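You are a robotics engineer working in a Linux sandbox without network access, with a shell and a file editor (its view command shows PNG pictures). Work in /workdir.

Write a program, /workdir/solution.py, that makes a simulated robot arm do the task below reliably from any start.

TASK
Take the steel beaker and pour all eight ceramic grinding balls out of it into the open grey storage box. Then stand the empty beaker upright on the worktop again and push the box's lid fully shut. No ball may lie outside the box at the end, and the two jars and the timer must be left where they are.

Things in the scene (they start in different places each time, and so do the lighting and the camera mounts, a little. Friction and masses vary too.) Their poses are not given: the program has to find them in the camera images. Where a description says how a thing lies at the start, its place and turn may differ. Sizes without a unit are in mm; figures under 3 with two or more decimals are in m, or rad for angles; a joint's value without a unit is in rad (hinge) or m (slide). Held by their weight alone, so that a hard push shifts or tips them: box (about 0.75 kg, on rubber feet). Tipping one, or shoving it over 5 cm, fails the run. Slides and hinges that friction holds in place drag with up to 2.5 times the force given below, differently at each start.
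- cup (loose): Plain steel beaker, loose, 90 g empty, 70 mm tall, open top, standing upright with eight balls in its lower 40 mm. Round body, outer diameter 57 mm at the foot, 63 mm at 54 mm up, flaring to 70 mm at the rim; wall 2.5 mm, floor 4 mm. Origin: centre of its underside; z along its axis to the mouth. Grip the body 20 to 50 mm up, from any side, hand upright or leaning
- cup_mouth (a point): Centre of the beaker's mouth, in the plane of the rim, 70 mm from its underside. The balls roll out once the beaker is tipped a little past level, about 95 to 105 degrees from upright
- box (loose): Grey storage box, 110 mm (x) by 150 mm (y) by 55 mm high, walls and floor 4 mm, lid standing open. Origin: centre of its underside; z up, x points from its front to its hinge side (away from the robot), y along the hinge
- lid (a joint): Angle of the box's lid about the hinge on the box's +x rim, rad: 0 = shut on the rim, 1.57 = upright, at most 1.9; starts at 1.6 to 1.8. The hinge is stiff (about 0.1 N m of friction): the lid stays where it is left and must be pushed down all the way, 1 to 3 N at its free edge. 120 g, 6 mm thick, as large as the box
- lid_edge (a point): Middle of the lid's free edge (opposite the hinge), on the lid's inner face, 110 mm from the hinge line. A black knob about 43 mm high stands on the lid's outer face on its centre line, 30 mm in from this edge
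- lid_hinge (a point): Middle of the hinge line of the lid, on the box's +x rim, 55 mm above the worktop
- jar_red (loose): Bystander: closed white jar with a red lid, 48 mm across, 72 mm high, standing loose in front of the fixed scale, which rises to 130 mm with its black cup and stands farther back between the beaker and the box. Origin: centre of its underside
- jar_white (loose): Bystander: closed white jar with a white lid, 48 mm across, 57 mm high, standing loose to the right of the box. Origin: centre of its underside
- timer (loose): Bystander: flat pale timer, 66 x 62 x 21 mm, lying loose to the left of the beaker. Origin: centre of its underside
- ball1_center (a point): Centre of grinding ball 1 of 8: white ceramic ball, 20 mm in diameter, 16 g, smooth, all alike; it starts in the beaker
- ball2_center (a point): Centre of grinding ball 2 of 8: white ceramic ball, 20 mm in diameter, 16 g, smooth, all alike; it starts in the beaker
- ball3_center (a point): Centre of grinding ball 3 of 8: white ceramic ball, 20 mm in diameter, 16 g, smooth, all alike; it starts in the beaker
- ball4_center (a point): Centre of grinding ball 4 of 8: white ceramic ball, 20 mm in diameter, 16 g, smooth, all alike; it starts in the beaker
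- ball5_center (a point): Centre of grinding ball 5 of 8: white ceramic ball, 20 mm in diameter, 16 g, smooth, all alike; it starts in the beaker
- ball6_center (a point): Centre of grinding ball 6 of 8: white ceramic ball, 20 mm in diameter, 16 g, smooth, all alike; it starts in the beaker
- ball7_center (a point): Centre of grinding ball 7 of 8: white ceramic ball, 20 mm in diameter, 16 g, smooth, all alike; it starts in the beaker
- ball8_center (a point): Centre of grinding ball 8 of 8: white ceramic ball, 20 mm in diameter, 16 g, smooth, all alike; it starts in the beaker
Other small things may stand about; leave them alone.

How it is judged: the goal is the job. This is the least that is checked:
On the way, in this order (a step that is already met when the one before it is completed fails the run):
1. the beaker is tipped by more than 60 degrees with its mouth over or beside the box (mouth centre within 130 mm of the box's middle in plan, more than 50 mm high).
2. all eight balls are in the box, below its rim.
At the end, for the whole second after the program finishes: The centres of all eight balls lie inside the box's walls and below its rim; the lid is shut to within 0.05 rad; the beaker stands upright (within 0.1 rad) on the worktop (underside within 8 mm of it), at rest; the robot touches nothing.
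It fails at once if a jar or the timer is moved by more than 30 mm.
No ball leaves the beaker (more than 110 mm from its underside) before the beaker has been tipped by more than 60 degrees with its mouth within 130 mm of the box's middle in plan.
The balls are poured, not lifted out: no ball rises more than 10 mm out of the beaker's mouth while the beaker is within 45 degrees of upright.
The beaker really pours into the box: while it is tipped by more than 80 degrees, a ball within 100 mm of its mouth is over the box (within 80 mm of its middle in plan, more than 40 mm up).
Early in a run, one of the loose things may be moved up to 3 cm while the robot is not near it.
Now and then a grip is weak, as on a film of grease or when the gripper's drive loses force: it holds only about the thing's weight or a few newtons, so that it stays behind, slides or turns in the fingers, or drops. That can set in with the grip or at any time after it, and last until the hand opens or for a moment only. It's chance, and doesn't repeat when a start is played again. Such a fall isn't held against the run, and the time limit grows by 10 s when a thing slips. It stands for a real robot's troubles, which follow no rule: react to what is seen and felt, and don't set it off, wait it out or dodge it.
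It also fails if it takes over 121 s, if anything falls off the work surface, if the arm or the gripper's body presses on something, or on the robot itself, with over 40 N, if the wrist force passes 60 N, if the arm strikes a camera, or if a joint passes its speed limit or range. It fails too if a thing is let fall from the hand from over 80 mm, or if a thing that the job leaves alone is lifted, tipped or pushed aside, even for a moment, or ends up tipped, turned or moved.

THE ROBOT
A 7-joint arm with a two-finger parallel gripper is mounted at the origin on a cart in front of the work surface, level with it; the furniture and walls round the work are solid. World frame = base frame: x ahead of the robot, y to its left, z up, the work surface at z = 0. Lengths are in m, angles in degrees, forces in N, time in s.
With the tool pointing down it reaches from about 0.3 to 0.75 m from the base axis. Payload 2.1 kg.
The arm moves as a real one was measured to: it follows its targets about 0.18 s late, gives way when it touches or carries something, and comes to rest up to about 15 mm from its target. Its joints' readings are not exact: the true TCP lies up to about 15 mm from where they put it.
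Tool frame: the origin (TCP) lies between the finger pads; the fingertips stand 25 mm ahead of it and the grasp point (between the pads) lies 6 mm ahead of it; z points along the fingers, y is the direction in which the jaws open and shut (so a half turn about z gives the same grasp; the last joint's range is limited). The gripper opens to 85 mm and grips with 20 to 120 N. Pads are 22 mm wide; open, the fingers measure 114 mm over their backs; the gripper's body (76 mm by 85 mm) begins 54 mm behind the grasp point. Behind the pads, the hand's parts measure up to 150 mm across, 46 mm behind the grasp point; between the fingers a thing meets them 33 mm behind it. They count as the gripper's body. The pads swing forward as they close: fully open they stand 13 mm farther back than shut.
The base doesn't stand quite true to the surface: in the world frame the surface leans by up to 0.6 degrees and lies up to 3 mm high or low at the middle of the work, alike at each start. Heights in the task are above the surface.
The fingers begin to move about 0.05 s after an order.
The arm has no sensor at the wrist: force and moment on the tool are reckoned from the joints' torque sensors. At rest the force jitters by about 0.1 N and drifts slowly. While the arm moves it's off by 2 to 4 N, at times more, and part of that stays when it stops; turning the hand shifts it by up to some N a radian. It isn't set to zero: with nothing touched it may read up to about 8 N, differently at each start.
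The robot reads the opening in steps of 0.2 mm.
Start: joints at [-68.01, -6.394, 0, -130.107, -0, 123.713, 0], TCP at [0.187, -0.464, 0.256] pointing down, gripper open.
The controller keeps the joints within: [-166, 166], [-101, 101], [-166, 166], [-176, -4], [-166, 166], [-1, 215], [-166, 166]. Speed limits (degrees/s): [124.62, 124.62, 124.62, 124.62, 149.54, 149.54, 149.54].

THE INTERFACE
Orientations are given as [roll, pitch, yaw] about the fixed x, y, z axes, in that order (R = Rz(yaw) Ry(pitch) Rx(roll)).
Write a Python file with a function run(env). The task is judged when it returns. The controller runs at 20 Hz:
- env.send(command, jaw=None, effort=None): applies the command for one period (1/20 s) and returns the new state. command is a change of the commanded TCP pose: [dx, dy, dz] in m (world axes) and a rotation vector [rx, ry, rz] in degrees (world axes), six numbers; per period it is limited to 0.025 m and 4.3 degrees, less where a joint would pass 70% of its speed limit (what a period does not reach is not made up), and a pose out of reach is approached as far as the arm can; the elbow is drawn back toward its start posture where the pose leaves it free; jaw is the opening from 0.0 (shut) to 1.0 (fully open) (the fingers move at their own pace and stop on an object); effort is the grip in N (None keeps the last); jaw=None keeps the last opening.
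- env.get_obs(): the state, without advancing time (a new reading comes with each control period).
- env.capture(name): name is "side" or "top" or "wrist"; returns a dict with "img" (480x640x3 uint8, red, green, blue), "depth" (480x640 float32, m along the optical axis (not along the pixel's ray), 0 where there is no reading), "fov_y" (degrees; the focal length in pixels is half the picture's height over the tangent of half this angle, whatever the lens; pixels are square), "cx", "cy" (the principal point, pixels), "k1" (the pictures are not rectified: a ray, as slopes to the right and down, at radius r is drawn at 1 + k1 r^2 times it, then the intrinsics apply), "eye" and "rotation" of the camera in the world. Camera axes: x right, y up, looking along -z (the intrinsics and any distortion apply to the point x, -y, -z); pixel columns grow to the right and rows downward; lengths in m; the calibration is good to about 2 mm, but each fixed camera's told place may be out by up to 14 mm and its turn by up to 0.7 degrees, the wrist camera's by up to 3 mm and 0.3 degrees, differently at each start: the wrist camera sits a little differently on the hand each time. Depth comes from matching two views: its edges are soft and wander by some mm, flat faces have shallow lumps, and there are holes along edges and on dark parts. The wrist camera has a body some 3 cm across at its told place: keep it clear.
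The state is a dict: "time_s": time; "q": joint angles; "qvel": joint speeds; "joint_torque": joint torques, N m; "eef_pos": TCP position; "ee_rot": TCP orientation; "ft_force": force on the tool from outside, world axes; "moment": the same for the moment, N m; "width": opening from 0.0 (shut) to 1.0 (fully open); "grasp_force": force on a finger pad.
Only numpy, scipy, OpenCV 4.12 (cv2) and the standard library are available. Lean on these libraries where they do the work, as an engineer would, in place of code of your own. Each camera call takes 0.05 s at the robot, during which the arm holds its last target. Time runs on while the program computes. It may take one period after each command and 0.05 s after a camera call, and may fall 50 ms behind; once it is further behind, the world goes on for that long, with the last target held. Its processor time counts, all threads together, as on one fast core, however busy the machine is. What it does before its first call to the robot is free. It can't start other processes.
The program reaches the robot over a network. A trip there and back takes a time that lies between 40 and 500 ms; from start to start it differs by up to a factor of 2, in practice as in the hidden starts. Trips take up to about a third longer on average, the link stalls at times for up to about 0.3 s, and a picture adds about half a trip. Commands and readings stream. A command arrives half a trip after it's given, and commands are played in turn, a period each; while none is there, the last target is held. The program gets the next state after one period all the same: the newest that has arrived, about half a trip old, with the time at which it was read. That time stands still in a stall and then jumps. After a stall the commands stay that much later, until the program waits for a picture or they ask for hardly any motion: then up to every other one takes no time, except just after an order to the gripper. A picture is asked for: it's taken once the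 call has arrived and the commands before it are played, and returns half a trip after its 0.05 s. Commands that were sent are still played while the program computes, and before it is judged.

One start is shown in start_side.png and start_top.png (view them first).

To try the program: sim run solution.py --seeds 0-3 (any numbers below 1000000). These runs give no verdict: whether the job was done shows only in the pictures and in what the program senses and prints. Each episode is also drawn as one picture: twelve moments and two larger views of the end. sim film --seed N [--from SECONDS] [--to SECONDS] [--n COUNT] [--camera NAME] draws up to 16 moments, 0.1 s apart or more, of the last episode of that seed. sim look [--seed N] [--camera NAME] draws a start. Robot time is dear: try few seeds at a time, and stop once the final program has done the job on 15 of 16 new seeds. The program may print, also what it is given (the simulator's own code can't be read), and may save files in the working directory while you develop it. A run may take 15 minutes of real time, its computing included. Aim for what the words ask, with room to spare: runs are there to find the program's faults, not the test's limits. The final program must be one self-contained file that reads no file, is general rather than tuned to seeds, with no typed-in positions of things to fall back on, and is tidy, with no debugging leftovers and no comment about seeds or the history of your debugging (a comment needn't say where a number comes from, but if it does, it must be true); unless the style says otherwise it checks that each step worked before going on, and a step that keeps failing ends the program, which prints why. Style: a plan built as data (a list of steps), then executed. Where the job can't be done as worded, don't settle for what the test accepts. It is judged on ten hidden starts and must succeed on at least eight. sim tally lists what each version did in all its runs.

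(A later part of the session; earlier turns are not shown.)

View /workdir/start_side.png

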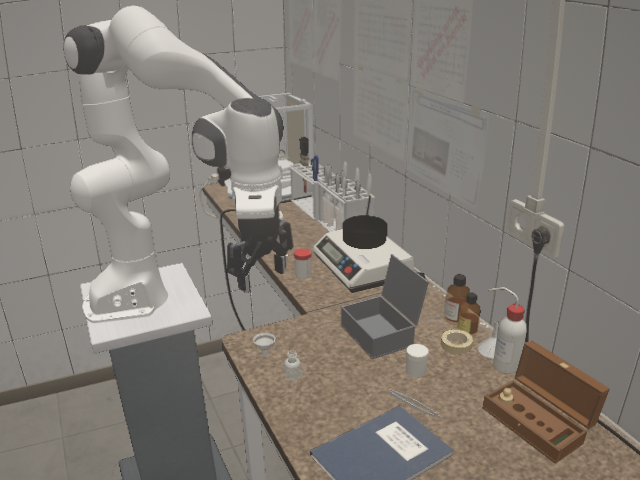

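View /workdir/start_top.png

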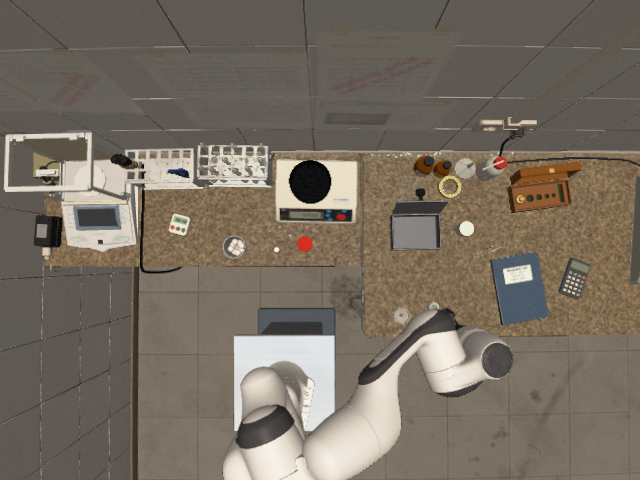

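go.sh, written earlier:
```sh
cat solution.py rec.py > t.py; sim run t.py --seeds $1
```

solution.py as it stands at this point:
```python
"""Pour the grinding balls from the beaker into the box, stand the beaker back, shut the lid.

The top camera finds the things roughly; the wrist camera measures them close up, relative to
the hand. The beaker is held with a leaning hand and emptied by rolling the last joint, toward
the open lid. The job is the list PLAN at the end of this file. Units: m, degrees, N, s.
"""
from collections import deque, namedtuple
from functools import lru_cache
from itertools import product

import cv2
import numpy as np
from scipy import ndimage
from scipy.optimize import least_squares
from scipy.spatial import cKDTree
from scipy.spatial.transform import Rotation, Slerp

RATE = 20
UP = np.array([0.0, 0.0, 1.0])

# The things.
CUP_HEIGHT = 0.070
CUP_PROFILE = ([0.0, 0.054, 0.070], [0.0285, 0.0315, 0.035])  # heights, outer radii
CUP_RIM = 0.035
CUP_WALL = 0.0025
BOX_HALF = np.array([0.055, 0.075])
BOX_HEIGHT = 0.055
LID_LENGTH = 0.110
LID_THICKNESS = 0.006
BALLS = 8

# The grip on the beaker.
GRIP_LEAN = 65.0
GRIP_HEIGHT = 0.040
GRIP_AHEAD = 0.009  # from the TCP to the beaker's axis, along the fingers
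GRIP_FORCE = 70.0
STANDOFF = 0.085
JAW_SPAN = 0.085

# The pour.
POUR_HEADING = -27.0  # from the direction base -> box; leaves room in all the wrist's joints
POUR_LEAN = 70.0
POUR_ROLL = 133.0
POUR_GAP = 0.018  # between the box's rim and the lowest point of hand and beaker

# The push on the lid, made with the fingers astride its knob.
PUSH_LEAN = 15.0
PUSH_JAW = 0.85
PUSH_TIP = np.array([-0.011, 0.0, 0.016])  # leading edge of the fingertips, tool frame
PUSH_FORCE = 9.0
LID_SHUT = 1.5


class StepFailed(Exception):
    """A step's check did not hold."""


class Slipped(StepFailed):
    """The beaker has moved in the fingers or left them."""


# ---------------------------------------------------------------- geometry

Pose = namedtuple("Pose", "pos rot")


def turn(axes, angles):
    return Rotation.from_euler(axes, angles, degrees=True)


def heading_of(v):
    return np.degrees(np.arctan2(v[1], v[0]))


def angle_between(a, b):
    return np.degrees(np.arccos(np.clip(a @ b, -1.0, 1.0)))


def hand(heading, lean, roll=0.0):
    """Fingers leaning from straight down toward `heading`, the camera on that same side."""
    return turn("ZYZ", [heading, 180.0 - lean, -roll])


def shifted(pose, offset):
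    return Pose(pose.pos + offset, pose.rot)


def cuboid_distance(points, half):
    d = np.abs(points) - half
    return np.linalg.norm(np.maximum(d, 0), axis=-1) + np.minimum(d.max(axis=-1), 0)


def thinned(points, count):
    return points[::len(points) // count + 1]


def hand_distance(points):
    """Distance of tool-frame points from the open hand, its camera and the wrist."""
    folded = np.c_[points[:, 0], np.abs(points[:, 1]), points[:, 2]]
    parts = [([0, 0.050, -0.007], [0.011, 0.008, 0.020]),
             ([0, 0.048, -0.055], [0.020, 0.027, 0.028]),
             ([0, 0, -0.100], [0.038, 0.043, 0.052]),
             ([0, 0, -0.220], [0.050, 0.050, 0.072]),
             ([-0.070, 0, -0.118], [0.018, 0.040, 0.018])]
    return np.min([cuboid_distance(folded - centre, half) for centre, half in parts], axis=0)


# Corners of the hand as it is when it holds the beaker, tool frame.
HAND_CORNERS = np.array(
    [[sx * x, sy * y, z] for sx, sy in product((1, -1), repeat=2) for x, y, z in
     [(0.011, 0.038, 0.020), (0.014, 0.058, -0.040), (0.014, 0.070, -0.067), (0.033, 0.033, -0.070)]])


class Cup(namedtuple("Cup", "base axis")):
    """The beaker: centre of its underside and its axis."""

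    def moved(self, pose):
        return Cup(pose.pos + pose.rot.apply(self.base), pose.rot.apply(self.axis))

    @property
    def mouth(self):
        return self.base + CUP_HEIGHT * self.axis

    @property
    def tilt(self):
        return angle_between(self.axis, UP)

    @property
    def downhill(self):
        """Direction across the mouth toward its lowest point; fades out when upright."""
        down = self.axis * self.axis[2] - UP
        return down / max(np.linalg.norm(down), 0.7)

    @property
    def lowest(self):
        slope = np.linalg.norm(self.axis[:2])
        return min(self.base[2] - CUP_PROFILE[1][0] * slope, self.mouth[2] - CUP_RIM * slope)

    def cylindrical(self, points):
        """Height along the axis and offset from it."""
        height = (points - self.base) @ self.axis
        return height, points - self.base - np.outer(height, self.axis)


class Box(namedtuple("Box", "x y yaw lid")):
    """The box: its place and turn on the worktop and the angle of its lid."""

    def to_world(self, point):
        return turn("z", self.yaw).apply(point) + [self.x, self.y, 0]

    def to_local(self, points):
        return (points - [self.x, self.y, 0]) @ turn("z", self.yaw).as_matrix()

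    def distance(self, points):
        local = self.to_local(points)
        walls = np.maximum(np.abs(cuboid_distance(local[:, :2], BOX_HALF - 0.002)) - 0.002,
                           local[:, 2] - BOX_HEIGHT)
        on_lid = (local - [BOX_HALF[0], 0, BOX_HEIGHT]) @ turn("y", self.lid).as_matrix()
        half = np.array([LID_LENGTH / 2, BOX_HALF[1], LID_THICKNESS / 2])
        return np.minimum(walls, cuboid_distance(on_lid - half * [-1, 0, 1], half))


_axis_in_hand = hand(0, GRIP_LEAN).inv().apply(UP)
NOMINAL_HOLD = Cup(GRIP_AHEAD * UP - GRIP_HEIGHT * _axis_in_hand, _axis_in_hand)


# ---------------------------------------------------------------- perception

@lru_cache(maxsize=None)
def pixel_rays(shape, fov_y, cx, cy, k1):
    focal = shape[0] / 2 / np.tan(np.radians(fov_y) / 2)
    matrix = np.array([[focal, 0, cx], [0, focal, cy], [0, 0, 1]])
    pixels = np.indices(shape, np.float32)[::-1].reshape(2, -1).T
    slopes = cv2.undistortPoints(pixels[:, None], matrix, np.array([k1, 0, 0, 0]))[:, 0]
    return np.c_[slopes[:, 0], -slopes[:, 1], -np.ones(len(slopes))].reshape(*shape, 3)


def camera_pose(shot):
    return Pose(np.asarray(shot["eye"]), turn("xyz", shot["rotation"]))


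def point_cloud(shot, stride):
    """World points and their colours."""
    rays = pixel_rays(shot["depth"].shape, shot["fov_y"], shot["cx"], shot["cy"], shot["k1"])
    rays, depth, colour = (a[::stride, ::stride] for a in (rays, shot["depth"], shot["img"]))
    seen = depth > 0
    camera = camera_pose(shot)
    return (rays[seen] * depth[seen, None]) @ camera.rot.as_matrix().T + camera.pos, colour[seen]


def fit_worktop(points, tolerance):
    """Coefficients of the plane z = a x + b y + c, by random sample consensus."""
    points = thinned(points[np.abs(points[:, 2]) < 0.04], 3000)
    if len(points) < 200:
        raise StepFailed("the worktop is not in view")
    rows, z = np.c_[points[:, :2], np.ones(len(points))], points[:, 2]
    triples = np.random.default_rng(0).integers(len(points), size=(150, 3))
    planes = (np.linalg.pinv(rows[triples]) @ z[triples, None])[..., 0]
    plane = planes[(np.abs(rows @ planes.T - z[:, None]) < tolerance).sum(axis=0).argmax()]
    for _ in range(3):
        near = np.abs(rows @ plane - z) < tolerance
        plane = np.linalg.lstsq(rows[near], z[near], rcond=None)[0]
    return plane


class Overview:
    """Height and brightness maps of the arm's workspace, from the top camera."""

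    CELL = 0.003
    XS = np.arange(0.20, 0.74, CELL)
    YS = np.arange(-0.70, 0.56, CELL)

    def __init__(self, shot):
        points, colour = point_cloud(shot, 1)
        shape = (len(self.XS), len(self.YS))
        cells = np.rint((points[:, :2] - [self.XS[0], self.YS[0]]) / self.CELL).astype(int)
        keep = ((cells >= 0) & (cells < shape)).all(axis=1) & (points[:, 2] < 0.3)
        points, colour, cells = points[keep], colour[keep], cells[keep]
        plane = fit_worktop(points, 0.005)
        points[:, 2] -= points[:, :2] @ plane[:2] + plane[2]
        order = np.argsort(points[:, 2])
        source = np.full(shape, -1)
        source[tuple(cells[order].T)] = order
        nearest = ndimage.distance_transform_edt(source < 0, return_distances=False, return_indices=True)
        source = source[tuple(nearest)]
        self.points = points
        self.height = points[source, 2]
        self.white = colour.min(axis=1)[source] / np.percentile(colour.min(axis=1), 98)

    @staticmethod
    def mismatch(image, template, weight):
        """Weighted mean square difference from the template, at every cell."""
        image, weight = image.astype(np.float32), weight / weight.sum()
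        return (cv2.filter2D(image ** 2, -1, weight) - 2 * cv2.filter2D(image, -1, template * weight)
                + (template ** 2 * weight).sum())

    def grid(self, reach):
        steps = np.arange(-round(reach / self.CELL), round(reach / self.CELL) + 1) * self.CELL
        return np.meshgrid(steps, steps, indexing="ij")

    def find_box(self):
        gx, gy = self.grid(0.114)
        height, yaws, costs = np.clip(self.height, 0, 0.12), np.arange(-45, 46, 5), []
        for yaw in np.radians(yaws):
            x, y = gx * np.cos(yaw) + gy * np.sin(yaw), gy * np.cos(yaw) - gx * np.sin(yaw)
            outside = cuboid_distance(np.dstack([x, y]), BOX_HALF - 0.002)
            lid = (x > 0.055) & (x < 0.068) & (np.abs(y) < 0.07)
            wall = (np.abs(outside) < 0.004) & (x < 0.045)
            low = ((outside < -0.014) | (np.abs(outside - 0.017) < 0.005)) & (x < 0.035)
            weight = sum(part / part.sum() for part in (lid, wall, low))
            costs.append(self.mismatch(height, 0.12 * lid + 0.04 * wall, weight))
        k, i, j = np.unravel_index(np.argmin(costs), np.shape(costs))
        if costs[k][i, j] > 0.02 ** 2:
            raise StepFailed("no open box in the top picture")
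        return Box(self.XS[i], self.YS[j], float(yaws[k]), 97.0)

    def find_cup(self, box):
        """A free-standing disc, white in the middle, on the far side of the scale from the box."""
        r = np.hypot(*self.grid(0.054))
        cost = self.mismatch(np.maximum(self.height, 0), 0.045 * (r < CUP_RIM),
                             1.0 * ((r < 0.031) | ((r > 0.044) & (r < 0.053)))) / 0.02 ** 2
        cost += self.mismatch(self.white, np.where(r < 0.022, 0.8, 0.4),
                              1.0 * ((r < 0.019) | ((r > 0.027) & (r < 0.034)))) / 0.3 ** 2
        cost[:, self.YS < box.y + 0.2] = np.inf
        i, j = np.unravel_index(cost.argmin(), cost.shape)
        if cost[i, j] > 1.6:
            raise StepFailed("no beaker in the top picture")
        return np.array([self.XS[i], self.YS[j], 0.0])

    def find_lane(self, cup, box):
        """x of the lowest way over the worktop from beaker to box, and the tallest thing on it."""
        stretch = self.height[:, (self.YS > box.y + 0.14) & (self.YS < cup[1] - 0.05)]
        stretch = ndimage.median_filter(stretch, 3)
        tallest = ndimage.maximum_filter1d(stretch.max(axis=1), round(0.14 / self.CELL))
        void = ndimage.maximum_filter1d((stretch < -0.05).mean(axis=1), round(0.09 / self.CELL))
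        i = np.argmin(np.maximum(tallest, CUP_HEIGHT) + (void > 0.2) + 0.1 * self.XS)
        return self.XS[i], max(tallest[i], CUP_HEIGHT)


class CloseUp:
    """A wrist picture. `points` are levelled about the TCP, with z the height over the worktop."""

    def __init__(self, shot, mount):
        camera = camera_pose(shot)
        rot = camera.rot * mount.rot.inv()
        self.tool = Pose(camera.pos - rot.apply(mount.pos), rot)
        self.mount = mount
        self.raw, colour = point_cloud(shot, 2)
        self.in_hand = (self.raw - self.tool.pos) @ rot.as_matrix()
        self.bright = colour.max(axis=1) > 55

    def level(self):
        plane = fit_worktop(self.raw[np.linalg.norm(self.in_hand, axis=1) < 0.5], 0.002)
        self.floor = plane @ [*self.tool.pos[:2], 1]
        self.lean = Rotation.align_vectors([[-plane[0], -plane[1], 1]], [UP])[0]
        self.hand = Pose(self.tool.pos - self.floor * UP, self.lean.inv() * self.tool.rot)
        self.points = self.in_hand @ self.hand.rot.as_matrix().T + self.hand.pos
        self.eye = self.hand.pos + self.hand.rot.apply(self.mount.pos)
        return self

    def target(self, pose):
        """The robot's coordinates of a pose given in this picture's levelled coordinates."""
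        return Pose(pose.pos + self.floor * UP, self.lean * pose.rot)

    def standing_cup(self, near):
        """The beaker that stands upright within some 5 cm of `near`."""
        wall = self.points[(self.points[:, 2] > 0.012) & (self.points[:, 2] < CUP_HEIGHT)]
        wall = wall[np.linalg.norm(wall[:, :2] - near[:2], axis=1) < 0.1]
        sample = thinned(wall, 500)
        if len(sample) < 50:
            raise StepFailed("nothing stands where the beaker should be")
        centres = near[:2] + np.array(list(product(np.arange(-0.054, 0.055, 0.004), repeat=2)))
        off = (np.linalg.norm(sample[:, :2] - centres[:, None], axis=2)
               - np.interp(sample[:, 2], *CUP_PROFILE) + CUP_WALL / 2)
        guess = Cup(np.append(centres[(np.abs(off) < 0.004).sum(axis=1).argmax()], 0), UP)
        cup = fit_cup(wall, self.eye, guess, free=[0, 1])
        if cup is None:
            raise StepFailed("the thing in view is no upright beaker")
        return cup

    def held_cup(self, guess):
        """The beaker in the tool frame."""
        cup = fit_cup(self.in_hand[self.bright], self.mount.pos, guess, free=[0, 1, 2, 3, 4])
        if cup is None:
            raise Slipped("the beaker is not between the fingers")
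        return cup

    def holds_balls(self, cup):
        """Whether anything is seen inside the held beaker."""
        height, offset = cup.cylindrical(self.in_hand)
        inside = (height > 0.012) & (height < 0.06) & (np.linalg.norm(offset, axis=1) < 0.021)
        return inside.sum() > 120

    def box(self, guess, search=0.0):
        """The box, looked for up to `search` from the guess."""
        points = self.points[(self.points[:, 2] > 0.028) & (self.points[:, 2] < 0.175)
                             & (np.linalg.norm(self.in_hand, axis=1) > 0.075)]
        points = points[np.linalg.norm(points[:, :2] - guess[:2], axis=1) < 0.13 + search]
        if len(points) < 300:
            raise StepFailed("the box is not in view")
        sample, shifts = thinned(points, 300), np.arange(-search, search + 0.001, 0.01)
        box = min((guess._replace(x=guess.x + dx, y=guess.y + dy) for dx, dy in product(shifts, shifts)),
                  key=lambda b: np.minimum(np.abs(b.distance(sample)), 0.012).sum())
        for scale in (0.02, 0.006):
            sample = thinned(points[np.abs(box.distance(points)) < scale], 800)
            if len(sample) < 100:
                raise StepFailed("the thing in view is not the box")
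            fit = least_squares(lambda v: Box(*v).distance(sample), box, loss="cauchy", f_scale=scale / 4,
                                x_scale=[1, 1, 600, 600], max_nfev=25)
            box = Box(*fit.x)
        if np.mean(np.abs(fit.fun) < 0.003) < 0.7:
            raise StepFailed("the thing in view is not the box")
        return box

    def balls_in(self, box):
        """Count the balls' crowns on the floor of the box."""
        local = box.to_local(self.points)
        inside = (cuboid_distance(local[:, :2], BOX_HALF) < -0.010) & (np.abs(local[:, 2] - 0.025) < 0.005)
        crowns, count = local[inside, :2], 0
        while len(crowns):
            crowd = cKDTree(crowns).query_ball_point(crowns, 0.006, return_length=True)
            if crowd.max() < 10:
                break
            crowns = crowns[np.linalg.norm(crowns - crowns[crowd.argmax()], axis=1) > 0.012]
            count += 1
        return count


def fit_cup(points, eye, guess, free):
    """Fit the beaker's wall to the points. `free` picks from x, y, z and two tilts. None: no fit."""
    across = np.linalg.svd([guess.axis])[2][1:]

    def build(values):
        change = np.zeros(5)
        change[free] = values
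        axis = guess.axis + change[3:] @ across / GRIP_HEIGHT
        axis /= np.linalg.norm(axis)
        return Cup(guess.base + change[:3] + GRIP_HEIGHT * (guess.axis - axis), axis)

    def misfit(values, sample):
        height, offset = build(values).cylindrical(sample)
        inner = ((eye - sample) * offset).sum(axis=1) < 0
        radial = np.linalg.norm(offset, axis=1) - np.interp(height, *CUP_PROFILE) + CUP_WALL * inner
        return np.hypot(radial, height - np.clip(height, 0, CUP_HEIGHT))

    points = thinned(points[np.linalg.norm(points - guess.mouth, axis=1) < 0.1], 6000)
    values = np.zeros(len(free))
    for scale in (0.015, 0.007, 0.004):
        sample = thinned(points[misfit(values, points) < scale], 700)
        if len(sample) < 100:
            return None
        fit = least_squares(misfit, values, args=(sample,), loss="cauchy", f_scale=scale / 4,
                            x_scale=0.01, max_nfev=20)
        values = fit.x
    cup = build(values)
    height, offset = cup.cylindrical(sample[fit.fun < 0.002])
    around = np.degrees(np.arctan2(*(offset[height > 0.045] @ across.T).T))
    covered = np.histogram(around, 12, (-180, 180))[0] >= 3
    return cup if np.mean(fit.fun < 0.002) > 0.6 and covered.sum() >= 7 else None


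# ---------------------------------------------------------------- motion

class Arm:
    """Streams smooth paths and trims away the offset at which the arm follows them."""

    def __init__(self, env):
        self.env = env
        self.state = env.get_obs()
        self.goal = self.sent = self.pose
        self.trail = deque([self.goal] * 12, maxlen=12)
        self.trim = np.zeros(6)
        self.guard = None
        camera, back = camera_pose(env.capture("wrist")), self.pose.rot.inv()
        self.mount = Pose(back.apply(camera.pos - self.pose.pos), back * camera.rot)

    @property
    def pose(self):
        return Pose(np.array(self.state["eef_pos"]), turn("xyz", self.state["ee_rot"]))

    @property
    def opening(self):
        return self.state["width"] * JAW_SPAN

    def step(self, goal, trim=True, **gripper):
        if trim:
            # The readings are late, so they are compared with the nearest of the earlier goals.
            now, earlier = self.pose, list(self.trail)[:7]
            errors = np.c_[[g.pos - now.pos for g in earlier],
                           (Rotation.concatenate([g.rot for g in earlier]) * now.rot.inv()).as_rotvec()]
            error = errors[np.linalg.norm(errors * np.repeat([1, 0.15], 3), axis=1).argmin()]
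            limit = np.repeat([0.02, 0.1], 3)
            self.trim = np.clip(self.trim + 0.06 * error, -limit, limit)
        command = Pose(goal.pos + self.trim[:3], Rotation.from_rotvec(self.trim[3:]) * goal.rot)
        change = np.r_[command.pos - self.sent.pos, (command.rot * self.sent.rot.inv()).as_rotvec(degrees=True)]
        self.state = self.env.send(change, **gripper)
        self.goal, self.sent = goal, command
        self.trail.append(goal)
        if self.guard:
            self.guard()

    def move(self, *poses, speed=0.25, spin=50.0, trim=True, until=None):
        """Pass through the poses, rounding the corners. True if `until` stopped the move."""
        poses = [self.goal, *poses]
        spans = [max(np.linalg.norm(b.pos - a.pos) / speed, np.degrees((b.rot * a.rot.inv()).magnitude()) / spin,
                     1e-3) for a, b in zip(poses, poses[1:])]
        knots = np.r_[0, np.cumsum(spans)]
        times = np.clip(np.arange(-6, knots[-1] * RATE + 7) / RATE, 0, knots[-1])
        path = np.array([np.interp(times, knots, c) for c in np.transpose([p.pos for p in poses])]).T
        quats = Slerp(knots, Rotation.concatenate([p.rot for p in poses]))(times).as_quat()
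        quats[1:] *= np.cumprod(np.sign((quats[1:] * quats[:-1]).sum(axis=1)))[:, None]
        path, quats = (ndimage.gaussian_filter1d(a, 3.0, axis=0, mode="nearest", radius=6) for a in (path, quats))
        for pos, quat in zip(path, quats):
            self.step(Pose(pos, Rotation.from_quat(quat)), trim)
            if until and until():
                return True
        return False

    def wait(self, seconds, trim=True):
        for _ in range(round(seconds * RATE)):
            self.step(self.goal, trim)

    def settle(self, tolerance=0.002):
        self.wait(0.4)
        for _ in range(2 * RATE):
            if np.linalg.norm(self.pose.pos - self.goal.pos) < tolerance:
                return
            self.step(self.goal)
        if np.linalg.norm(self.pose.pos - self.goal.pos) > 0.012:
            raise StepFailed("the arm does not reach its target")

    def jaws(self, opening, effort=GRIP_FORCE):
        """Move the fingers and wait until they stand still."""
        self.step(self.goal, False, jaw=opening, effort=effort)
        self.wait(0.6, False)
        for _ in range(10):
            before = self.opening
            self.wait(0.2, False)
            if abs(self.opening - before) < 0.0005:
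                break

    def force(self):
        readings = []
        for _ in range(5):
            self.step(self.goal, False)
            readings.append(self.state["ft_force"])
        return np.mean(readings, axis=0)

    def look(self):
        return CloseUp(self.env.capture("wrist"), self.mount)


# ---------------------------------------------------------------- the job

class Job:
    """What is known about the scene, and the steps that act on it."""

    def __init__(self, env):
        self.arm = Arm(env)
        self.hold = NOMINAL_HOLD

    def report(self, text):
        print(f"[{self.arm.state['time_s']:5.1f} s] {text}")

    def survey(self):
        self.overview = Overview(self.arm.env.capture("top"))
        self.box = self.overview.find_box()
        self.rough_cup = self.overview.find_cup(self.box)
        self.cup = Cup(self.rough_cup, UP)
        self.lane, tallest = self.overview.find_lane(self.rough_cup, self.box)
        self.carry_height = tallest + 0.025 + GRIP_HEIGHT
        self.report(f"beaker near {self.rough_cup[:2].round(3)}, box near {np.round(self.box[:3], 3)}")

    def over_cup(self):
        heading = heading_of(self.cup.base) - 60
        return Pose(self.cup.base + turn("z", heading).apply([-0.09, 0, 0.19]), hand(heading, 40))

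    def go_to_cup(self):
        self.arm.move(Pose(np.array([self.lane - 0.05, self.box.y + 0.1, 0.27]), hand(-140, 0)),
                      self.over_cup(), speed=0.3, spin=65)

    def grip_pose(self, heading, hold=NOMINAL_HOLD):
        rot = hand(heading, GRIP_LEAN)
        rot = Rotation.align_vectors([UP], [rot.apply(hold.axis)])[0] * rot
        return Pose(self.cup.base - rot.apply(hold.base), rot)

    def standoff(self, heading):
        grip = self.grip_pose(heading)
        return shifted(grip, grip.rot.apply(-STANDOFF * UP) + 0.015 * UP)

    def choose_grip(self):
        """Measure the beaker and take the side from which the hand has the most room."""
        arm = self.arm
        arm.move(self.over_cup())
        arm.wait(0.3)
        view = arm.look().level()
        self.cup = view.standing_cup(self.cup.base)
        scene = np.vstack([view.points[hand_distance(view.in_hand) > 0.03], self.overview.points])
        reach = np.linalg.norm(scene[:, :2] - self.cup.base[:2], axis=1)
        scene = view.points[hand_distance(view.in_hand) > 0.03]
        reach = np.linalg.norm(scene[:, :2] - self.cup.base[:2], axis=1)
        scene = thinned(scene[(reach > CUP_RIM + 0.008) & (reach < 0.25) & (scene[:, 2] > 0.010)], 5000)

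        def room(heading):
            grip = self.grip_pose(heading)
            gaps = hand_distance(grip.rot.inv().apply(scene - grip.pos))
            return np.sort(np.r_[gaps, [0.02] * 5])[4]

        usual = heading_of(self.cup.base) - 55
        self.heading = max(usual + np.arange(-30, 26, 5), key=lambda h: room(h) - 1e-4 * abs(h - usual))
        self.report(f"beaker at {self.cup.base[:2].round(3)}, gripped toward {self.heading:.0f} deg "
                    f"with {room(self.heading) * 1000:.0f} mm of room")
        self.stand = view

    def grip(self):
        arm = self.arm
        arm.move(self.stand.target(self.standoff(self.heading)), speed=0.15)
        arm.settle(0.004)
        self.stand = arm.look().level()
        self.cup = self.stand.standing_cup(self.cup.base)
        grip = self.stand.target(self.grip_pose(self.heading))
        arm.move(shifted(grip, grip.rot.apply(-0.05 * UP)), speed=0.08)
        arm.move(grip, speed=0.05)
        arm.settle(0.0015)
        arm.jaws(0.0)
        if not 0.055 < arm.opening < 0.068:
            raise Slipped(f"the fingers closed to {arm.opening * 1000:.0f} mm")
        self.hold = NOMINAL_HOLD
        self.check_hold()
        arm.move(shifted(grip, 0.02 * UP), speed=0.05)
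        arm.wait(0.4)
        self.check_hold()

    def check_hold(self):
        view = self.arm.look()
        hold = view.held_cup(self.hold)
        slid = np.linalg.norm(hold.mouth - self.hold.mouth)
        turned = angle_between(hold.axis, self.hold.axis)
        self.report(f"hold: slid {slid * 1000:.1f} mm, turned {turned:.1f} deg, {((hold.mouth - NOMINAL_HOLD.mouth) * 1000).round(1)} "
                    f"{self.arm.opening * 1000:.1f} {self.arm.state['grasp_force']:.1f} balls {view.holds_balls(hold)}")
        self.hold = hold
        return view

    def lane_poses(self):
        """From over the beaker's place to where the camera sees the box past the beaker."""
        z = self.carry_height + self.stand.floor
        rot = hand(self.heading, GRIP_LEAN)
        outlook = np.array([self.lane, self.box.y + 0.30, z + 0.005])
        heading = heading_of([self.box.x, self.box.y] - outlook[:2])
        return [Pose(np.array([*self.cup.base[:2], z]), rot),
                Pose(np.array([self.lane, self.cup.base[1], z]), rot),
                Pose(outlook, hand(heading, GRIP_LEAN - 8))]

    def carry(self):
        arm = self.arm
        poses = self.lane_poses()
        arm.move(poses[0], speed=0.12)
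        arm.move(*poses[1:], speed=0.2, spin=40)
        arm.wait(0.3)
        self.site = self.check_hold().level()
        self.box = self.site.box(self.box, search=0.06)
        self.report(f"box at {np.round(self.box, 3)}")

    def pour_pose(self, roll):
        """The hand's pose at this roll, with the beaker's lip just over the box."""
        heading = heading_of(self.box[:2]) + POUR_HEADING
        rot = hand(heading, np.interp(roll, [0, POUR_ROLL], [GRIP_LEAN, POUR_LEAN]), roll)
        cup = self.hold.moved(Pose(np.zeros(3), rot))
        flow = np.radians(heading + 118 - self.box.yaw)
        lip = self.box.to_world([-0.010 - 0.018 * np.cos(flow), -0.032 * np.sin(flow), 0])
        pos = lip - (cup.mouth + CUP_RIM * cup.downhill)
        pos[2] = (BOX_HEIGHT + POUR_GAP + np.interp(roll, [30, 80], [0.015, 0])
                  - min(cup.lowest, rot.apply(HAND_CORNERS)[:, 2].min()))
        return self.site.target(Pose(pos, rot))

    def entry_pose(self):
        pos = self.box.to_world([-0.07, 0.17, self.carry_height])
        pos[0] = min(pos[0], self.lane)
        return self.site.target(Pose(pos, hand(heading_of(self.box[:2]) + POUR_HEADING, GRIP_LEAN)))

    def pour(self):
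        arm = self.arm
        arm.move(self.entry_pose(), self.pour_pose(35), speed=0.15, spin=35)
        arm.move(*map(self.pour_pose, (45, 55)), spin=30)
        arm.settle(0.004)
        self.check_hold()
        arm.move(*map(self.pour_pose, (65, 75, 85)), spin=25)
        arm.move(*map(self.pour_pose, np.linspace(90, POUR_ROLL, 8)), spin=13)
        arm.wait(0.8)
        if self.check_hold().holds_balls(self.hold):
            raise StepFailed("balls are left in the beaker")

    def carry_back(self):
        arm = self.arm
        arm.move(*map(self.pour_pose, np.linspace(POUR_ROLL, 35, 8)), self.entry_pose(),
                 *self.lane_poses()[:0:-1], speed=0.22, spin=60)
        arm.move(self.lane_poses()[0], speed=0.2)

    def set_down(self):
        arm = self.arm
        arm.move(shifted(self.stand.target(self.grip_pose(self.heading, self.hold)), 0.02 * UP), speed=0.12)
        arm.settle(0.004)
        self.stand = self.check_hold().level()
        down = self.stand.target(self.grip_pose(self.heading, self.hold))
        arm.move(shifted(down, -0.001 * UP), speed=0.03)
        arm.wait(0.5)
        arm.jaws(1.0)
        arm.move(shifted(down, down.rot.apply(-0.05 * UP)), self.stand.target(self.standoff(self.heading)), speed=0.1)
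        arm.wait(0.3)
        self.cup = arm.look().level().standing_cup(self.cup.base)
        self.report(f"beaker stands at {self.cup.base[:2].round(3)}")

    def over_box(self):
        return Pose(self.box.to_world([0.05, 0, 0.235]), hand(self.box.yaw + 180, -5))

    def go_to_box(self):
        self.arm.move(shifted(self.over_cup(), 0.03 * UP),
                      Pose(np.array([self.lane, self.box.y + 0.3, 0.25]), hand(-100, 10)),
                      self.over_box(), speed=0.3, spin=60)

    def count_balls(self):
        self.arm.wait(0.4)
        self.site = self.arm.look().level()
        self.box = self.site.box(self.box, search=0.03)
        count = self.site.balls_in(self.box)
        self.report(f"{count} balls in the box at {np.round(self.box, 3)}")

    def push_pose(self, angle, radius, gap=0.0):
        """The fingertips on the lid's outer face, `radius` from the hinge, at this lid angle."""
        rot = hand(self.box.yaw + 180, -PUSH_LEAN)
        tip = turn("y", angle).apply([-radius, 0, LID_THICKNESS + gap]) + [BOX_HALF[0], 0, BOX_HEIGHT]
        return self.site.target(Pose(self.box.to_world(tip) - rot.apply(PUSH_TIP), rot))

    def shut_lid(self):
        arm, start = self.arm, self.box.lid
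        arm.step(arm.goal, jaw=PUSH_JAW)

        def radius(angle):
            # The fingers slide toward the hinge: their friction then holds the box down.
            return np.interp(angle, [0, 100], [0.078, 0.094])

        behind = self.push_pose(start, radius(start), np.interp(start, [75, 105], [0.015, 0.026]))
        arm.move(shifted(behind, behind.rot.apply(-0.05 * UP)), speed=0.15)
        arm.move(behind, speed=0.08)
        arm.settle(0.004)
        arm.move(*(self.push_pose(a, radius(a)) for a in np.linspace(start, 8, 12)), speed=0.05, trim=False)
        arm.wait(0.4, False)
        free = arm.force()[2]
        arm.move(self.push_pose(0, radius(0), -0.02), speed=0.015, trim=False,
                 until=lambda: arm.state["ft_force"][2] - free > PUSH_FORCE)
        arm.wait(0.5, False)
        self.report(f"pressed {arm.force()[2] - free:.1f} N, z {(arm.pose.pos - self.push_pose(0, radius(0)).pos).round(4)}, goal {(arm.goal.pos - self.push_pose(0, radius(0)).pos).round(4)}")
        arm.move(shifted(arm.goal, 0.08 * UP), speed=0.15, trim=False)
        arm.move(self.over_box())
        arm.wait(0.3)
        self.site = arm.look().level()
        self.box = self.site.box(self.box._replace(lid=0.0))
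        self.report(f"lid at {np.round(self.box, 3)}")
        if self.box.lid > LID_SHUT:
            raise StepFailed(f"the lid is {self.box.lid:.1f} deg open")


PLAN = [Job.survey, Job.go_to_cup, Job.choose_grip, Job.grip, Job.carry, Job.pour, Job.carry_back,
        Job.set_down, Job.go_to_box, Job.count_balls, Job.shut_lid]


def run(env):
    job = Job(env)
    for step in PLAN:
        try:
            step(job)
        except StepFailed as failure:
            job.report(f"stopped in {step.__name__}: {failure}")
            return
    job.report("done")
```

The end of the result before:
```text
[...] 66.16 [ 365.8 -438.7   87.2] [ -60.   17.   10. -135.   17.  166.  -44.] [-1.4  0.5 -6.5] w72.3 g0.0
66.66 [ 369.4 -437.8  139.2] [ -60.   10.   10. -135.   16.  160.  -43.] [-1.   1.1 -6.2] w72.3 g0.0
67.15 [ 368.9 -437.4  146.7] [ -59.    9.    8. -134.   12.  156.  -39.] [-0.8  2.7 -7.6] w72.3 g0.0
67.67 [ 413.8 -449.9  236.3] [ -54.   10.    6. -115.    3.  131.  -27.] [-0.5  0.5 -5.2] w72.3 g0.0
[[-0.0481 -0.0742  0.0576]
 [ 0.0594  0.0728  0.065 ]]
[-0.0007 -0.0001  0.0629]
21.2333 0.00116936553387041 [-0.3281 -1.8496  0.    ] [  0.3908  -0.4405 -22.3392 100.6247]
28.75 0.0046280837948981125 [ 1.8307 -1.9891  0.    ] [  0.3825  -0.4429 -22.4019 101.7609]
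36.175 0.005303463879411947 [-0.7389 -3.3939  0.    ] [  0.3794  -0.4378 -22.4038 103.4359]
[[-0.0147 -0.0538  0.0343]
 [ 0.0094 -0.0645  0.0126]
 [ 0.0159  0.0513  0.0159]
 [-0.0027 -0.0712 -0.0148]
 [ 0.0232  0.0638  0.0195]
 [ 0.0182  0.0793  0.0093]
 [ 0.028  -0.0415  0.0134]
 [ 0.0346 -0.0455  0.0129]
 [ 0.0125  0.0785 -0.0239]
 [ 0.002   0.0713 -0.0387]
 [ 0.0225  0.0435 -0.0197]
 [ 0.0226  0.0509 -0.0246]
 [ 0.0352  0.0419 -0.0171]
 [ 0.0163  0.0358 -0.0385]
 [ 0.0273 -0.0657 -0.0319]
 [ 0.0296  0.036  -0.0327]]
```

```bash
cd /workdir; cat > ed.py <<'E'
s=open('solution.py').read()
def rep(a,b):
    global s
    assert s.count(a)==1,a
    s=s.replace(a,b)
rep('GRIP_FORCE = 70.0','GRIP_FORCE = 100.0')
rep('''def point_cloud(shot, stride):
    """World points and their colours."""
    rays = pixel_rays(shot["depth"].shape, shot["fov_y"], shot["cx"], shot["cy"], shot["k1"])
    rays, depth, colour = (a[::stride, ::stride] for a in (rays, shot["depth"], shot["img"]))
''','''def point_cloud(shot, stride, sharp):
    """World points and their colours; `sharp` drops the points smeared across depth edges."""
    depth = shot["depth"]
    rays = pixel_rays(depth.shape, shot["fov_y"], shot["cx"], shot["cy"], shot["k1"])
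    if sharp:
        kernel = np.ones((3, 3), np.uint8)
        spread = cv2.dilate(depth, kernel) - cv2.erode(np.where(depth > 0, depth, np.float32(9)), kernel)
        depth = np.where(spread < 0.03 * depth, depth, 0)
    rays, depth, colour = (a[::stride, ::stride] for a in (rays, depth, shot["img"]))
''')
rep('point_cloud(shot, 1)','point_cloud(shot, 1, sharp=False)')
rep('point_cloud(shot, 2)','point_cloud(shot, 2, sharp=True)')
rep('        self.points = points\n        self.height','        self.height')
rep('''    def balls_in(self, box):''','''    def lid_gap(self, box):
        """The lid's angle, from the slope of its outer face."""
        local = box.to_local(self.points)
        face = local[(cuboid_distance(local[:, :2], BOX_HALF) < -0.015) & (local[:, 2] > BOX_HEIGHT)]
        face = thinned(face[np.abs(box.distance(box.to_world(face))) < 0.005], 2000)
        if len(face) < 300:
            raise StepFailed("the lid is not in view")
        slope = np.linalg.lstsq(np.c_[face[:, :2], np.ones(len(face))], face[:, 2], rcond=None)[0][0]
        return np.degrees(np.arctan(-slope))

    def balls_in(self, box):''')
s=s[:s.index('class Job:')]+'''class Job:
    """What is known about the scene, and the steps that act on it."""

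    def __init__(self, env):
        self.arm = Arm(env)
        self.overview = self.lane = self.carry_height = None
        self.cup = self.box = None
        self.stand = self.site = None  # latest close-ups of the beaker's place and of the box
        self.heading = None            # direction in which the hand points when it grips
        self.hold = NOMINAL_HOLD       # the beaker in the tool frame
        self.way = []                  # poses passed since the beaker was lifted
        self.poured = False

    def report(self, text):
        print(f"[{self.arm.state['time_s']:5.1f} s] {text}")

    # Finding and gripping the beaker.

    def survey(self):
        self.overview = Overview(self.arm.env.capture("top"))
        self.box = self.overview.find_box()
        self.cup = Cup(self.overview.find_cup(self.box), UP)
        self.lane, tallest = self.overview.find_lane(self.cup.base, self.box)
        self.carry_height = tallest + 0.025 + GRIP_HEIGHT
        self.report(f"beaker near {self.cup.base[:2].round(3)}, box near {np.round(self.box[:2], 3)}")

    def over_cup(self):
        heading = heading_of(self.cup.base) - 60
        return Pose(self.cup.base + turn("z", heading).apply([-0.09, 0, 0.19]), hand(heading, 40))

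    def go_to_cup(self):
        self.arm.move(Pose(np.array([self.lane - 0.05, self.box.y + 0.1, 0.27]), hand(-140, 0)),
                      self.over_cup(), speed=0.3, spin=65)

    def grip_pose(self, heading, hold=NOMINAL_HOLD):
        """The pose in which a beaker so held stands on its place, as upright as the hand allows."""
        rot = hand(heading, min(angle_between(hold.axis, -UP), GRIP_LEAN + 6))
        cup = hold.moved(Pose(np.zeros(3), rot))
        return Pose(self.cup.base - [*cup.base[:2], cup.lowest], rot)

    def standoff(self):
        grip = self.grip_pose(self.heading)
        return self.stand.target(shifted(grip, grip.rot.apply(-STANDOFF * UP) + 0.015 * UP))

    def choose_grip(self):
        """Measure the beaker and take the side from which the hand has the most room."""
        self.arm.move(self.over_cup())
        self.arm.wait(0.3)
        view = self.stand = self.arm.look().level()
        self.cup = view.standing_cup(self.cup.base)
        reach = np.linalg.norm(view.points[:, :2] - self.cup.base[:2], axis=1)
        near = (reach > CUP_RIM + 0.010) & (reach < 0.25) & (view.points[:, 2] > 0.010)
        scene = thinned(view.points[near][hand_distance(view.in_hand[near]) > 0.03], 5000)

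        def room(heading):
            grip = self.grip_pose(heading)
            gaps = hand_distance(grip.rot.inv().apply(scene - grip.pos))
            return np.sort(np.r_[gaps, [0.025] * 5])[4]

        usual = heading_of(self.cup.base) - 55
        self.heading = max(usual + np.arange(-30, 26, 5), key=lambda h: room(h) - 1e-4 * abs(h - usual))
        self.report(f"beaker at {self.cup.base[:2].round(3)}, to be gripped toward {self.heading:.0f} deg "
                    f"with {room(self.heading) * 1000:.0f} mm of room")

    def grip(self):
        arm = self.arm
        arm.move(self.standoff(), speed=0.15)
        arm.settle(0.004)
        self.stand = arm.look().level()
        self.cup = self.stand.standing_cup(self.cup.base)
        grip = self.stand.target(self.grip_pose(self.heading))
        arm.move(shifted(grip, grip.rot.apply(-0.05 * UP)), speed=0.08)
        arm.move(grip, speed=0.05)
        arm.settle(0.0015)
        arm.jaws(0.0)
        self.hold, self.way = NOMINAL_HOLD, []
        if not 0.055 < arm.opening < 0.066:
            raise Slipped(f"the fingers closed to {arm.opening * 1000:.0f} mm")
        self.check_hold(0.008, 8)
        self.watch_grip(arm.opening)

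    def watch_grip(self, opening):
        """From now on, note the way and feel for a failing grip after every command."""
        arm = self.arm

        def guard():
            self.way.append(arm.goal)
            if abs(arm.opening - opening) > 0.0025:
                raise Slipped(f"the opening changed to {arm.opening * 1000:.0f} mm")
            if arm.state["grasp_force"] < 0.3 * GRIP_FORCE:
                raise Slipped(f"the grip fell to {arm.state['grasp_force']:.0f} N")

        arm.guard = guard

    def check_hold(self, slide=0.005, swing=8):
        """Measure the beaker in the hand; it must lie about as it did before."""
        view = self.arm.look()
        before, self.hold = self.hold, view.held_cup(self.hold)
        slid = np.linalg.norm(self.hold.mouth - before.mouth)
        turned = angle_between(self.hold.axis, before.axis)
        self.report(f"DBG hold {slid * 1000:.1f} mm {turned:.1f} deg {((self.hold.mouth - NOMINAL_HOLD.mouth) * 1000).round(1)} {self.arm.opening * 1000:.1f} {self.arm.state['grasp_force']:.0f}")
        if slid > slide or turned > swing:
            raise Slipped(f"the beaker slid {slid * 1000:.0f} mm and turned {turned:.0f} deg")
        return view

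    def lift(self):
        """Try the grip just over the worktop, where a fall does no harm."""
        self.arm.move(shifted(self.arm.goal, 0.022 * UP), speed=0.06)
        self.arm.wait(0.4)
        self.check_hold(0.003, 4)

    # Pouring.

    def carry(self):
        """Along the lane, to where the camera sees the box past the beaker."""
        arm = self.arm
        z, rot = self.carry_height + self.stand.floor, arm.goal.rot
        outlook = np.array([self.lane, self.box.y + 0.30, z + 0.005])
        arm.move(Pose(np.array([*arm.goal.pos[:2], z]), rot), speed=0.12)
        arm.move(Pose(np.array([self.lane, arm.goal.pos[1], z]), rot),
                 Pose(outlook, hand(heading_of(self.box[:2] - outlook[:2]), GRIP_LEAN - 8)), speed=0.2, spin=40)

    def measure_box(self):
        self.arm.wait(0.3)
        self.site = self.check_hold().level()
        self.box = self.site.box(self.box, search=0.06)
        self.report(f"box at {np.round(self.box[:2], 3)}, turned {self.box.yaw:.0f} deg")

    def pour_heading(self):
        return heading_of(self.box[:2]) + POUR_HEADING

    def pour_pose(self, roll):
        """The hand's pose at this roll, with the beaker's lip just over the box."""
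        rot = hand(self.pour_heading(), GRIP_LEAN + (POUR_LEAN - GRIP_LEAN) * roll / POUR_ROLL, roll)
        cup = self.hold.moved(Pose(np.zeros(3), rot))
        flow = np.radians(self.pour_heading() + 118 - self.box.yaw)  # the way the balls roll out
        lip = self.box.to_world([-0.008 - 0.016 * np.cos(flow), -0.030 * np.sin(flow), 0])
        pos = lip - (cup.mouth + CUP_RIM * cup.downhill)
        pos[2] = (BOX_HEIGHT + POUR_GAP + np.interp(roll, [30, 80], [0.015, 0])
                  - min(cup.lowest, rot.apply(HAND_CORNERS)[:, 2].min()))
        return self.site.target(Pose(pos, rot))

    def bring_over_box(self):
        """Enter in front of the lid, tip the beaker half way and measure the box once more."""
        arm = self.arm
        entry = self.box.to_world([-0.07, 0.17, self.carry_height])
        entry[0] = min(entry[0], self.lane)
        arm.move(self.site.target(Pose(entry, hand(self.pour_heading(), GRIP_LEAN))),
                 *map(self.pour_pose, (35, 45, 55)), speed=0.15, spin=35)
        arm.wait(0.5)
        self.site = self.check_hold().level()
        self.box = self.site.box(self.box, search=0.01)
        self.report(f"DBG box {np.round(self.box, 3)} {self.site.floor:.4f}")

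    def pour(self):
        arm = self.arm
        arm.move(*map(self.pour_pose, (65, 75, 85)), spin=25)
        for first, last in ((90, POUR_ROLL), (POUR_ROLL - 10, POUR_ROLL + 10)):
            arm.move(*map(self.pour_pose, np.linspace(first, last, 8)), spin=14)
            arm.wait(0.8)
            if not self.check_hold(0.010, 15).holds_balls(self.hold):
                self.poured = True
                return
        raise StepFailed("balls are left in the beaker")

    # Standing the beaker back.

    def carry_back(self):
        """Go back the way the beaker came, to a little over its place."""
        arm, way = self.arm, self.way[::-1]
        arm.guard = None
        low = self.stand.floor + GRIP_HEIGHT + 0.03
        way = [pose for pose in way if pose.pos[2] > low][::5]
        if way:
            arm.move(*way, speed=0.2, spin=60)

    def set_down(self):
        arm = self.arm
        arm.guard = None
        arm.wait(0.3)
        view = arm.look().level()
        try:
            self.hold = view.held_cup(self.hold)
        except Slipped:
            self.report("the beaker is no longer in the hand")
        else:
            self.stand = view
            down = view.target(self.grip_pose(self.heading, self.hold))
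            down.pos[2] = max(down.pos[2] - 0.001, view.floor + GRIP_HEIGHT - 0.006)
            arm.move(shifted(down, 0.012 * UP), speed=0.06)
            arm.move(down, speed=0.03)
            arm.wait(0.5)
        arm.jaws(1.0)
        arm.move(shifted(arm.goal, arm.goal.rot.apply(-0.05 * UP)), self.standoff(), speed=0.1)

    def check_standing(self):
        self.arm.wait(0.3)
        self.stand = self.arm.look().level()
        self.cup = self.stand.standing_cup(self.cup.base)
        self.report(f"beaker stands at {self.cup.base[:2].round(3)}")

    # Shutting the box.

    def over_box(self):
        return Pose(self.box.to_world([0.05, 0, 0.235]), hand(self.box.yaw + 180, -5))

    def go_to_box(self):
        self.arm.move(shifted(self.over_cup(), 0.03 * UP),
                      Pose(np.array([self.lane, self.box.y + 0.3, 0.25]), hand(-100, 10)),
                      self.over_box(), speed=0.3, spin=60)

    def count_balls(self):
        self.arm.wait(0.5)
        self.site = self.arm.look().level()
        self.box = self.site.box(self.box, search=0.03)
        count = self.site.balls_in(self.box)
        self.report(f"{count} balls in the box, lid at {self.box.lid:.0f} deg")
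        if count < BALLS:
            raise StepFailed(f"only {count} balls are seen in the box")

    def push_pose(self, angle, gap=0.0):
        """The fingertips `gap` off the lid's outer face at this lid angle.

        They slide toward the hinge as the lid shuts, so that their friction holds the box down.
        """
        rot = hand(self.box.yaw + 180, -PUSH_LEAN)
        radius = np.interp(angle, [0, 100], [0.078, 0.094])
        tip = turn("y", angle).apply([-radius, 0, LID_THICKNESS + gap]) + [BOX_HALF[0], 0, BOX_HEIGHT]
        return self.site.target(Pose(self.box.to_world(tip) - rot.apply(PUSH_TIP), rot))

    def shut_lid(self):
        arm, start = self.arm, max(self.box.lid, 8)
        arm.step(arm.goal, jaw=PUSH_JAW)
        behind = self.push_pose(start, np.interp(start, [75, 105], [0.015, 0.026]))
        arm.move(shifted(behind, behind.rot.apply(-0.05 * UP)), speed=0.15)
        arm.move(behind, speed=0.08)
        arm.settle(0.004)
        arm.move(*map(self.push_pose, np.linspace(start, 8, 12)), speed=0.05, trim=False)
        arm.wait(0.3, False)
        free = arm.force()[2]
        arm.move(self.push_pose(0, -0.02), speed=0.02, trim=False,
                 until=lambda: arm.state["ft_force"][2] - free > PUSH_FORCE)
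        arm.wait(0.5, False)
        arm.move(shifted(arm.goal, 0.08 * UP), speed=0.15, trim=False)
        arm.move(self.over_box())
        arm.wait(0.4)
        self.site = arm.look().level()
        self.box = min((self.box._replace(lid=float(a)) for a in range(0, 110, 3)), key=self.site.misfit)
        self.box = self.site.box(self.box)
        gap = self.site.lid_gap(self.box) if self.box.lid < 20 else self.box.lid
        self.report(f"lid at {gap:.1f} deg DBG {np.round(self.box, 3)}")
        if gap > LID_SHUT:
            raise StepFailed(f"the lid stands {gap:.1f} deg open")


# ---------------------------------------------------------------- the plan

Step = namedtuple("Step", "name action tries")

TAKE_AND_POUR = [
    Step("choose the grip", Job.choose_grip, 3),
    Step("grip the beaker", Job.grip, 3),
    Step("lift the beaker", Job.lift, 3),
    Step("carry it to the box", Job.carry, 3),
    Step("measure the box", Job.measure_box, 3),
    Step("bring the beaker over the box", Job.bring_over_box, 3),
    Step("pour", Job.pour, 2),
]
PUT_BACK = [
    Step("carry the beaker back", Job.carry_back, 1),
    Step("set it down", Job.set_down, 2),
    Step("check that it stands", Job.check_standing, 2),
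]
SHUT = [
    Step("go to the box", Job.go_to_box, 1),
    Step("count the balls", Job.count_balls, 3),
    Step("shut the lid", Job.shut_lid, 3),
]
PLAN = [
    Step("survey the worktop", Job.survey, 3),
    Step("go to the beaker", Job.go_to_cup, 1),
    *TAKE_AND_POUR, *PUT_BACK, *SHUT,
]
AFTER_A_SLIP = [*PUT_BACK, *TAKE_AND_POUR[1:], *PUT_BACK, *SHUT]


def run(env):
    job, steps, failures = Job(env), deque(PLAN), Counter()
    while steps:
        step = steps[0]
        try:
            step.action(job)
            steps.popleft()
        except StepFailed as failure:
            failures[step.name] += 1
            job.report(f"could not {step.name}: {failure}")
            if failures[step.name] >= step.tries:
                job.report("giving up")
                return
            if isinstance(failure, Slipped):
                steps = deque(AFTER_A_SLIP)
    job.report("done")
'''
rep('import deque,','import Counter, deque,')
rep('''    def lid_gap(self''','''    def misfit(self, box):
        """How badly the raised points near the box agree with it."""
        points = thinned(self.points[self.points[:, 2] > 0.028], 3000)
        return np.minimum(np.abs(box.distance(points)), 0.008).sum()

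    def lid_gap(self''')
open('solution.py','w').write(s)
E
python3 ed.py; sh go.sh 1-4
```

```text
seed 1: ran (67.48 s, 0.38 s of it while the program computed)
  peaks (forces smoothed over 0.04 s; joint_speed as a share of its limit): {'wrist_N': 12.67, 'joint_speed': 0.65}
  printed:
    tag 3241
    [  0.0 s] beaker near [0.521 0.284], box near [ 0.473 -0.298]
    [  6.1 s] beaker at [0.537 0.265], to be gripped toward -14 deg with 22 mm of room
    [ 15.8 s] DBG hold 2.5 mm 0.2 deg [-2.3  1.   0.1] 58.8 107
    [ 17.7 s] DBG hold 0.1 mm 0.1 deg [-2.2  1.   0.1] 58.8 107
    [ 22.7 s] DBG hold 0.1 mm 0.1 deg [-2.2  1.1  0.2] 58.8 107
    [ 22.7 s] box at [ 0.503 -0.326], turned 7 deg
    [ 27.5 s] DBG hold 0.4 mm 0.2 deg [-2.5  1.1  0.1] 58.8 107
    [ 27.5 s] DBG box [ 0.501 -0.327  7.14  95.561] 0.0025
    [ 34.9 s] DBG hold 3.4 mm 5.3 deg [-4.1  0.9 -2.9] 58.1 115
    [ 48.2 s] beaker stands at [0.535 0.27 ]
    [ 52.8 s] 8 balls in the box, lid at 95 deg
    [ 65.5 s] lid at 0.1 deg DBG [ 0.503 -0.332  4.791  1.471]
    [ 65.5 s] done
seed 2: ran (66.98 s, 0.42 s of it while the program computed)
  peaks (forces smoothed over 0.04 s; joint_speed as a share of its limit): {'wrist_N': 13.67, 'joint_speed': 0.51}
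  printed:
    tag 1997
    [  0.0 s] beaker near [0.539 0.101], box near [ 0.398 -0.46 ]
    [  6.1 s] beaker at [0.53  0.093], to be gripped toward -45 deg with 25 mm of room
    [ 15.2 s] DBG hold 2.6 mm 0.6 deg [-2.2 -1.3 -0.4] 58.8 107
    [ 17.2 s] DBG hold 0.3 mm 0.2 deg [-1.9 -1.3 -0.4] 58.8 107
    [ 21.8 s] DBG hold 0.1 mm 0.0 deg [-2.  -1.4 -0.4] 58.8 107
    [ 21.8 s] box at [ 0.4   -0.451], turned -21 deg
    [ 26.3 s] DBG hold 0.3 mm 0.3 deg [-1.8 -1.1 -0.3] 58.8 107
    [ 26.3 s] DBG box [  0.39   -0.451 -19.905  97.8  ] 0.0047
    [ 33.8 s] DBG hold 3.9 mm 6.0 deg [-3.7 -1.5 -3.6] 58.1 118
    [ 46.9 s] beaker stands at [0.534 0.1  ]
    [ 51.8 s] 8 balls in the box, lid at 98 deg
    [ 64.9 s] lid at 0.2 deg DBG [  0.4    -0.455 -22.325   1.45 ]
    [ 64.9 s] done
seed 3: ran (64.7 s, 0.24 s of it while the program computed)
  peaks (forces smoothed over 0.04 s; joint_speed as a share of its limit): {'wrist_N': 12.19, 'joint_speed': 0.59}
  printed:
    tag 5613
    [  0.0 s] beaker near [0.428 0.143], box near [ 0.488 -0.454]
    [  6.0 s] beaker at [0.433 0.153], to be gripped toward -36 deg with 25 mm of room
    [ 13.8 s] DBG hold 2.1 mm 0.6 deg [-1.8 -1.1 -0.2] 58.8 106
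    [ 15.7 s] DBG hold 0.2 mm 0.1 deg [-1.9 -1.2 -0.3] 58.8 106
    [ 20.2 s] DBG hold 0.0 mm 0.1 deg [-1.9 -1.2 -0.3] 58.8 106
    [ 20.2 s] box at [ 0.512 -0.446], turned -5 deg
    [ 24.5 s] DBG hold 0.3 mm 0.1 deg [-1.7 -1.  -0.2] 58.8 106
    [ 24.5 s] DBG box [ 0.501 -0.444 -4.294 92.628] 0.0050
    [ 31.7 s] DBG hold 3.1 mm 6.4 deg [-2.2 -1.  -3.3] 58.3 123
    [ 44.0 s] beaker stands at [0.435 0.157]
    [ 48.7 s] 8 balls in the box, lid at 92 deg
    [ 62.9 s] lid at 0.0 deg DBG [ 0.507 -0.454 -6.987  1.486]
    [ 62.9 s] done
seed 4: ran (68.16 s, 0.32 s of it while the program computed)
  peaks (forces smoothed over 0.04 s; joint_speed as a share of its limit): {'wrist_N': 15.33, 'joint_speed': 0.52}
  printed:
    tag 1559
    [  0.0 s] beaker near [0.416 0.281], box near [ 0.455 -0.385]
    [  6.1 s] beaker at [0.428 0.272], to be gripped toward -23 deg with 25 mm of room
    [ 15.8 s] DBG hold 2.1 mm 0.7 deg [-1.9 -0.9  0.1] 58.8 106
    [ 17.7 s] DBG hold 0.1 mm 0.1 deg [-1.9 -0.9  0.1] 58.8 106
    [ 22.2 s] DBG hold 0.1 mm 0.2 deg [-2.  -0.9  0.2] 58.8 106
    [ 22.2 s] box at [ 0.483 -0.396], turned -20 deg
    [ 26.8 s] DBG hold 0.3 mm 0.4 deg [-1.9 -0.7  0. ] 58.8 106
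    [ 26.8 s] DBG box [  0.482  -0.403 -20.295  98.292] 0.0048
    [ 33.8 s] DBG hold 5.3 mm 1.0 deg [ 0.7 -0.6 -4.6] 58.8 191
    [ 47.2 s] beaker stands at [0.428 0.278]
    [ 52.4 s] 8 balls in the box, lid at 98 deg
    [ 66.2 s] lid at 0.0 deg DBG [  0.481  -0.404 -21.76    1.478]
    [ 66.2 s] done
seed 1 drawn, picture: /workdir/pics/film_13_1.png
seed 2 drawn, picture: /workdir/pics/film_13_2.png
seed 3 drawn, picture: /workdir/pics/film_13_3.png
seed 4 drawn, picture: /workdir/pics/film_13_4.png
4 run
```

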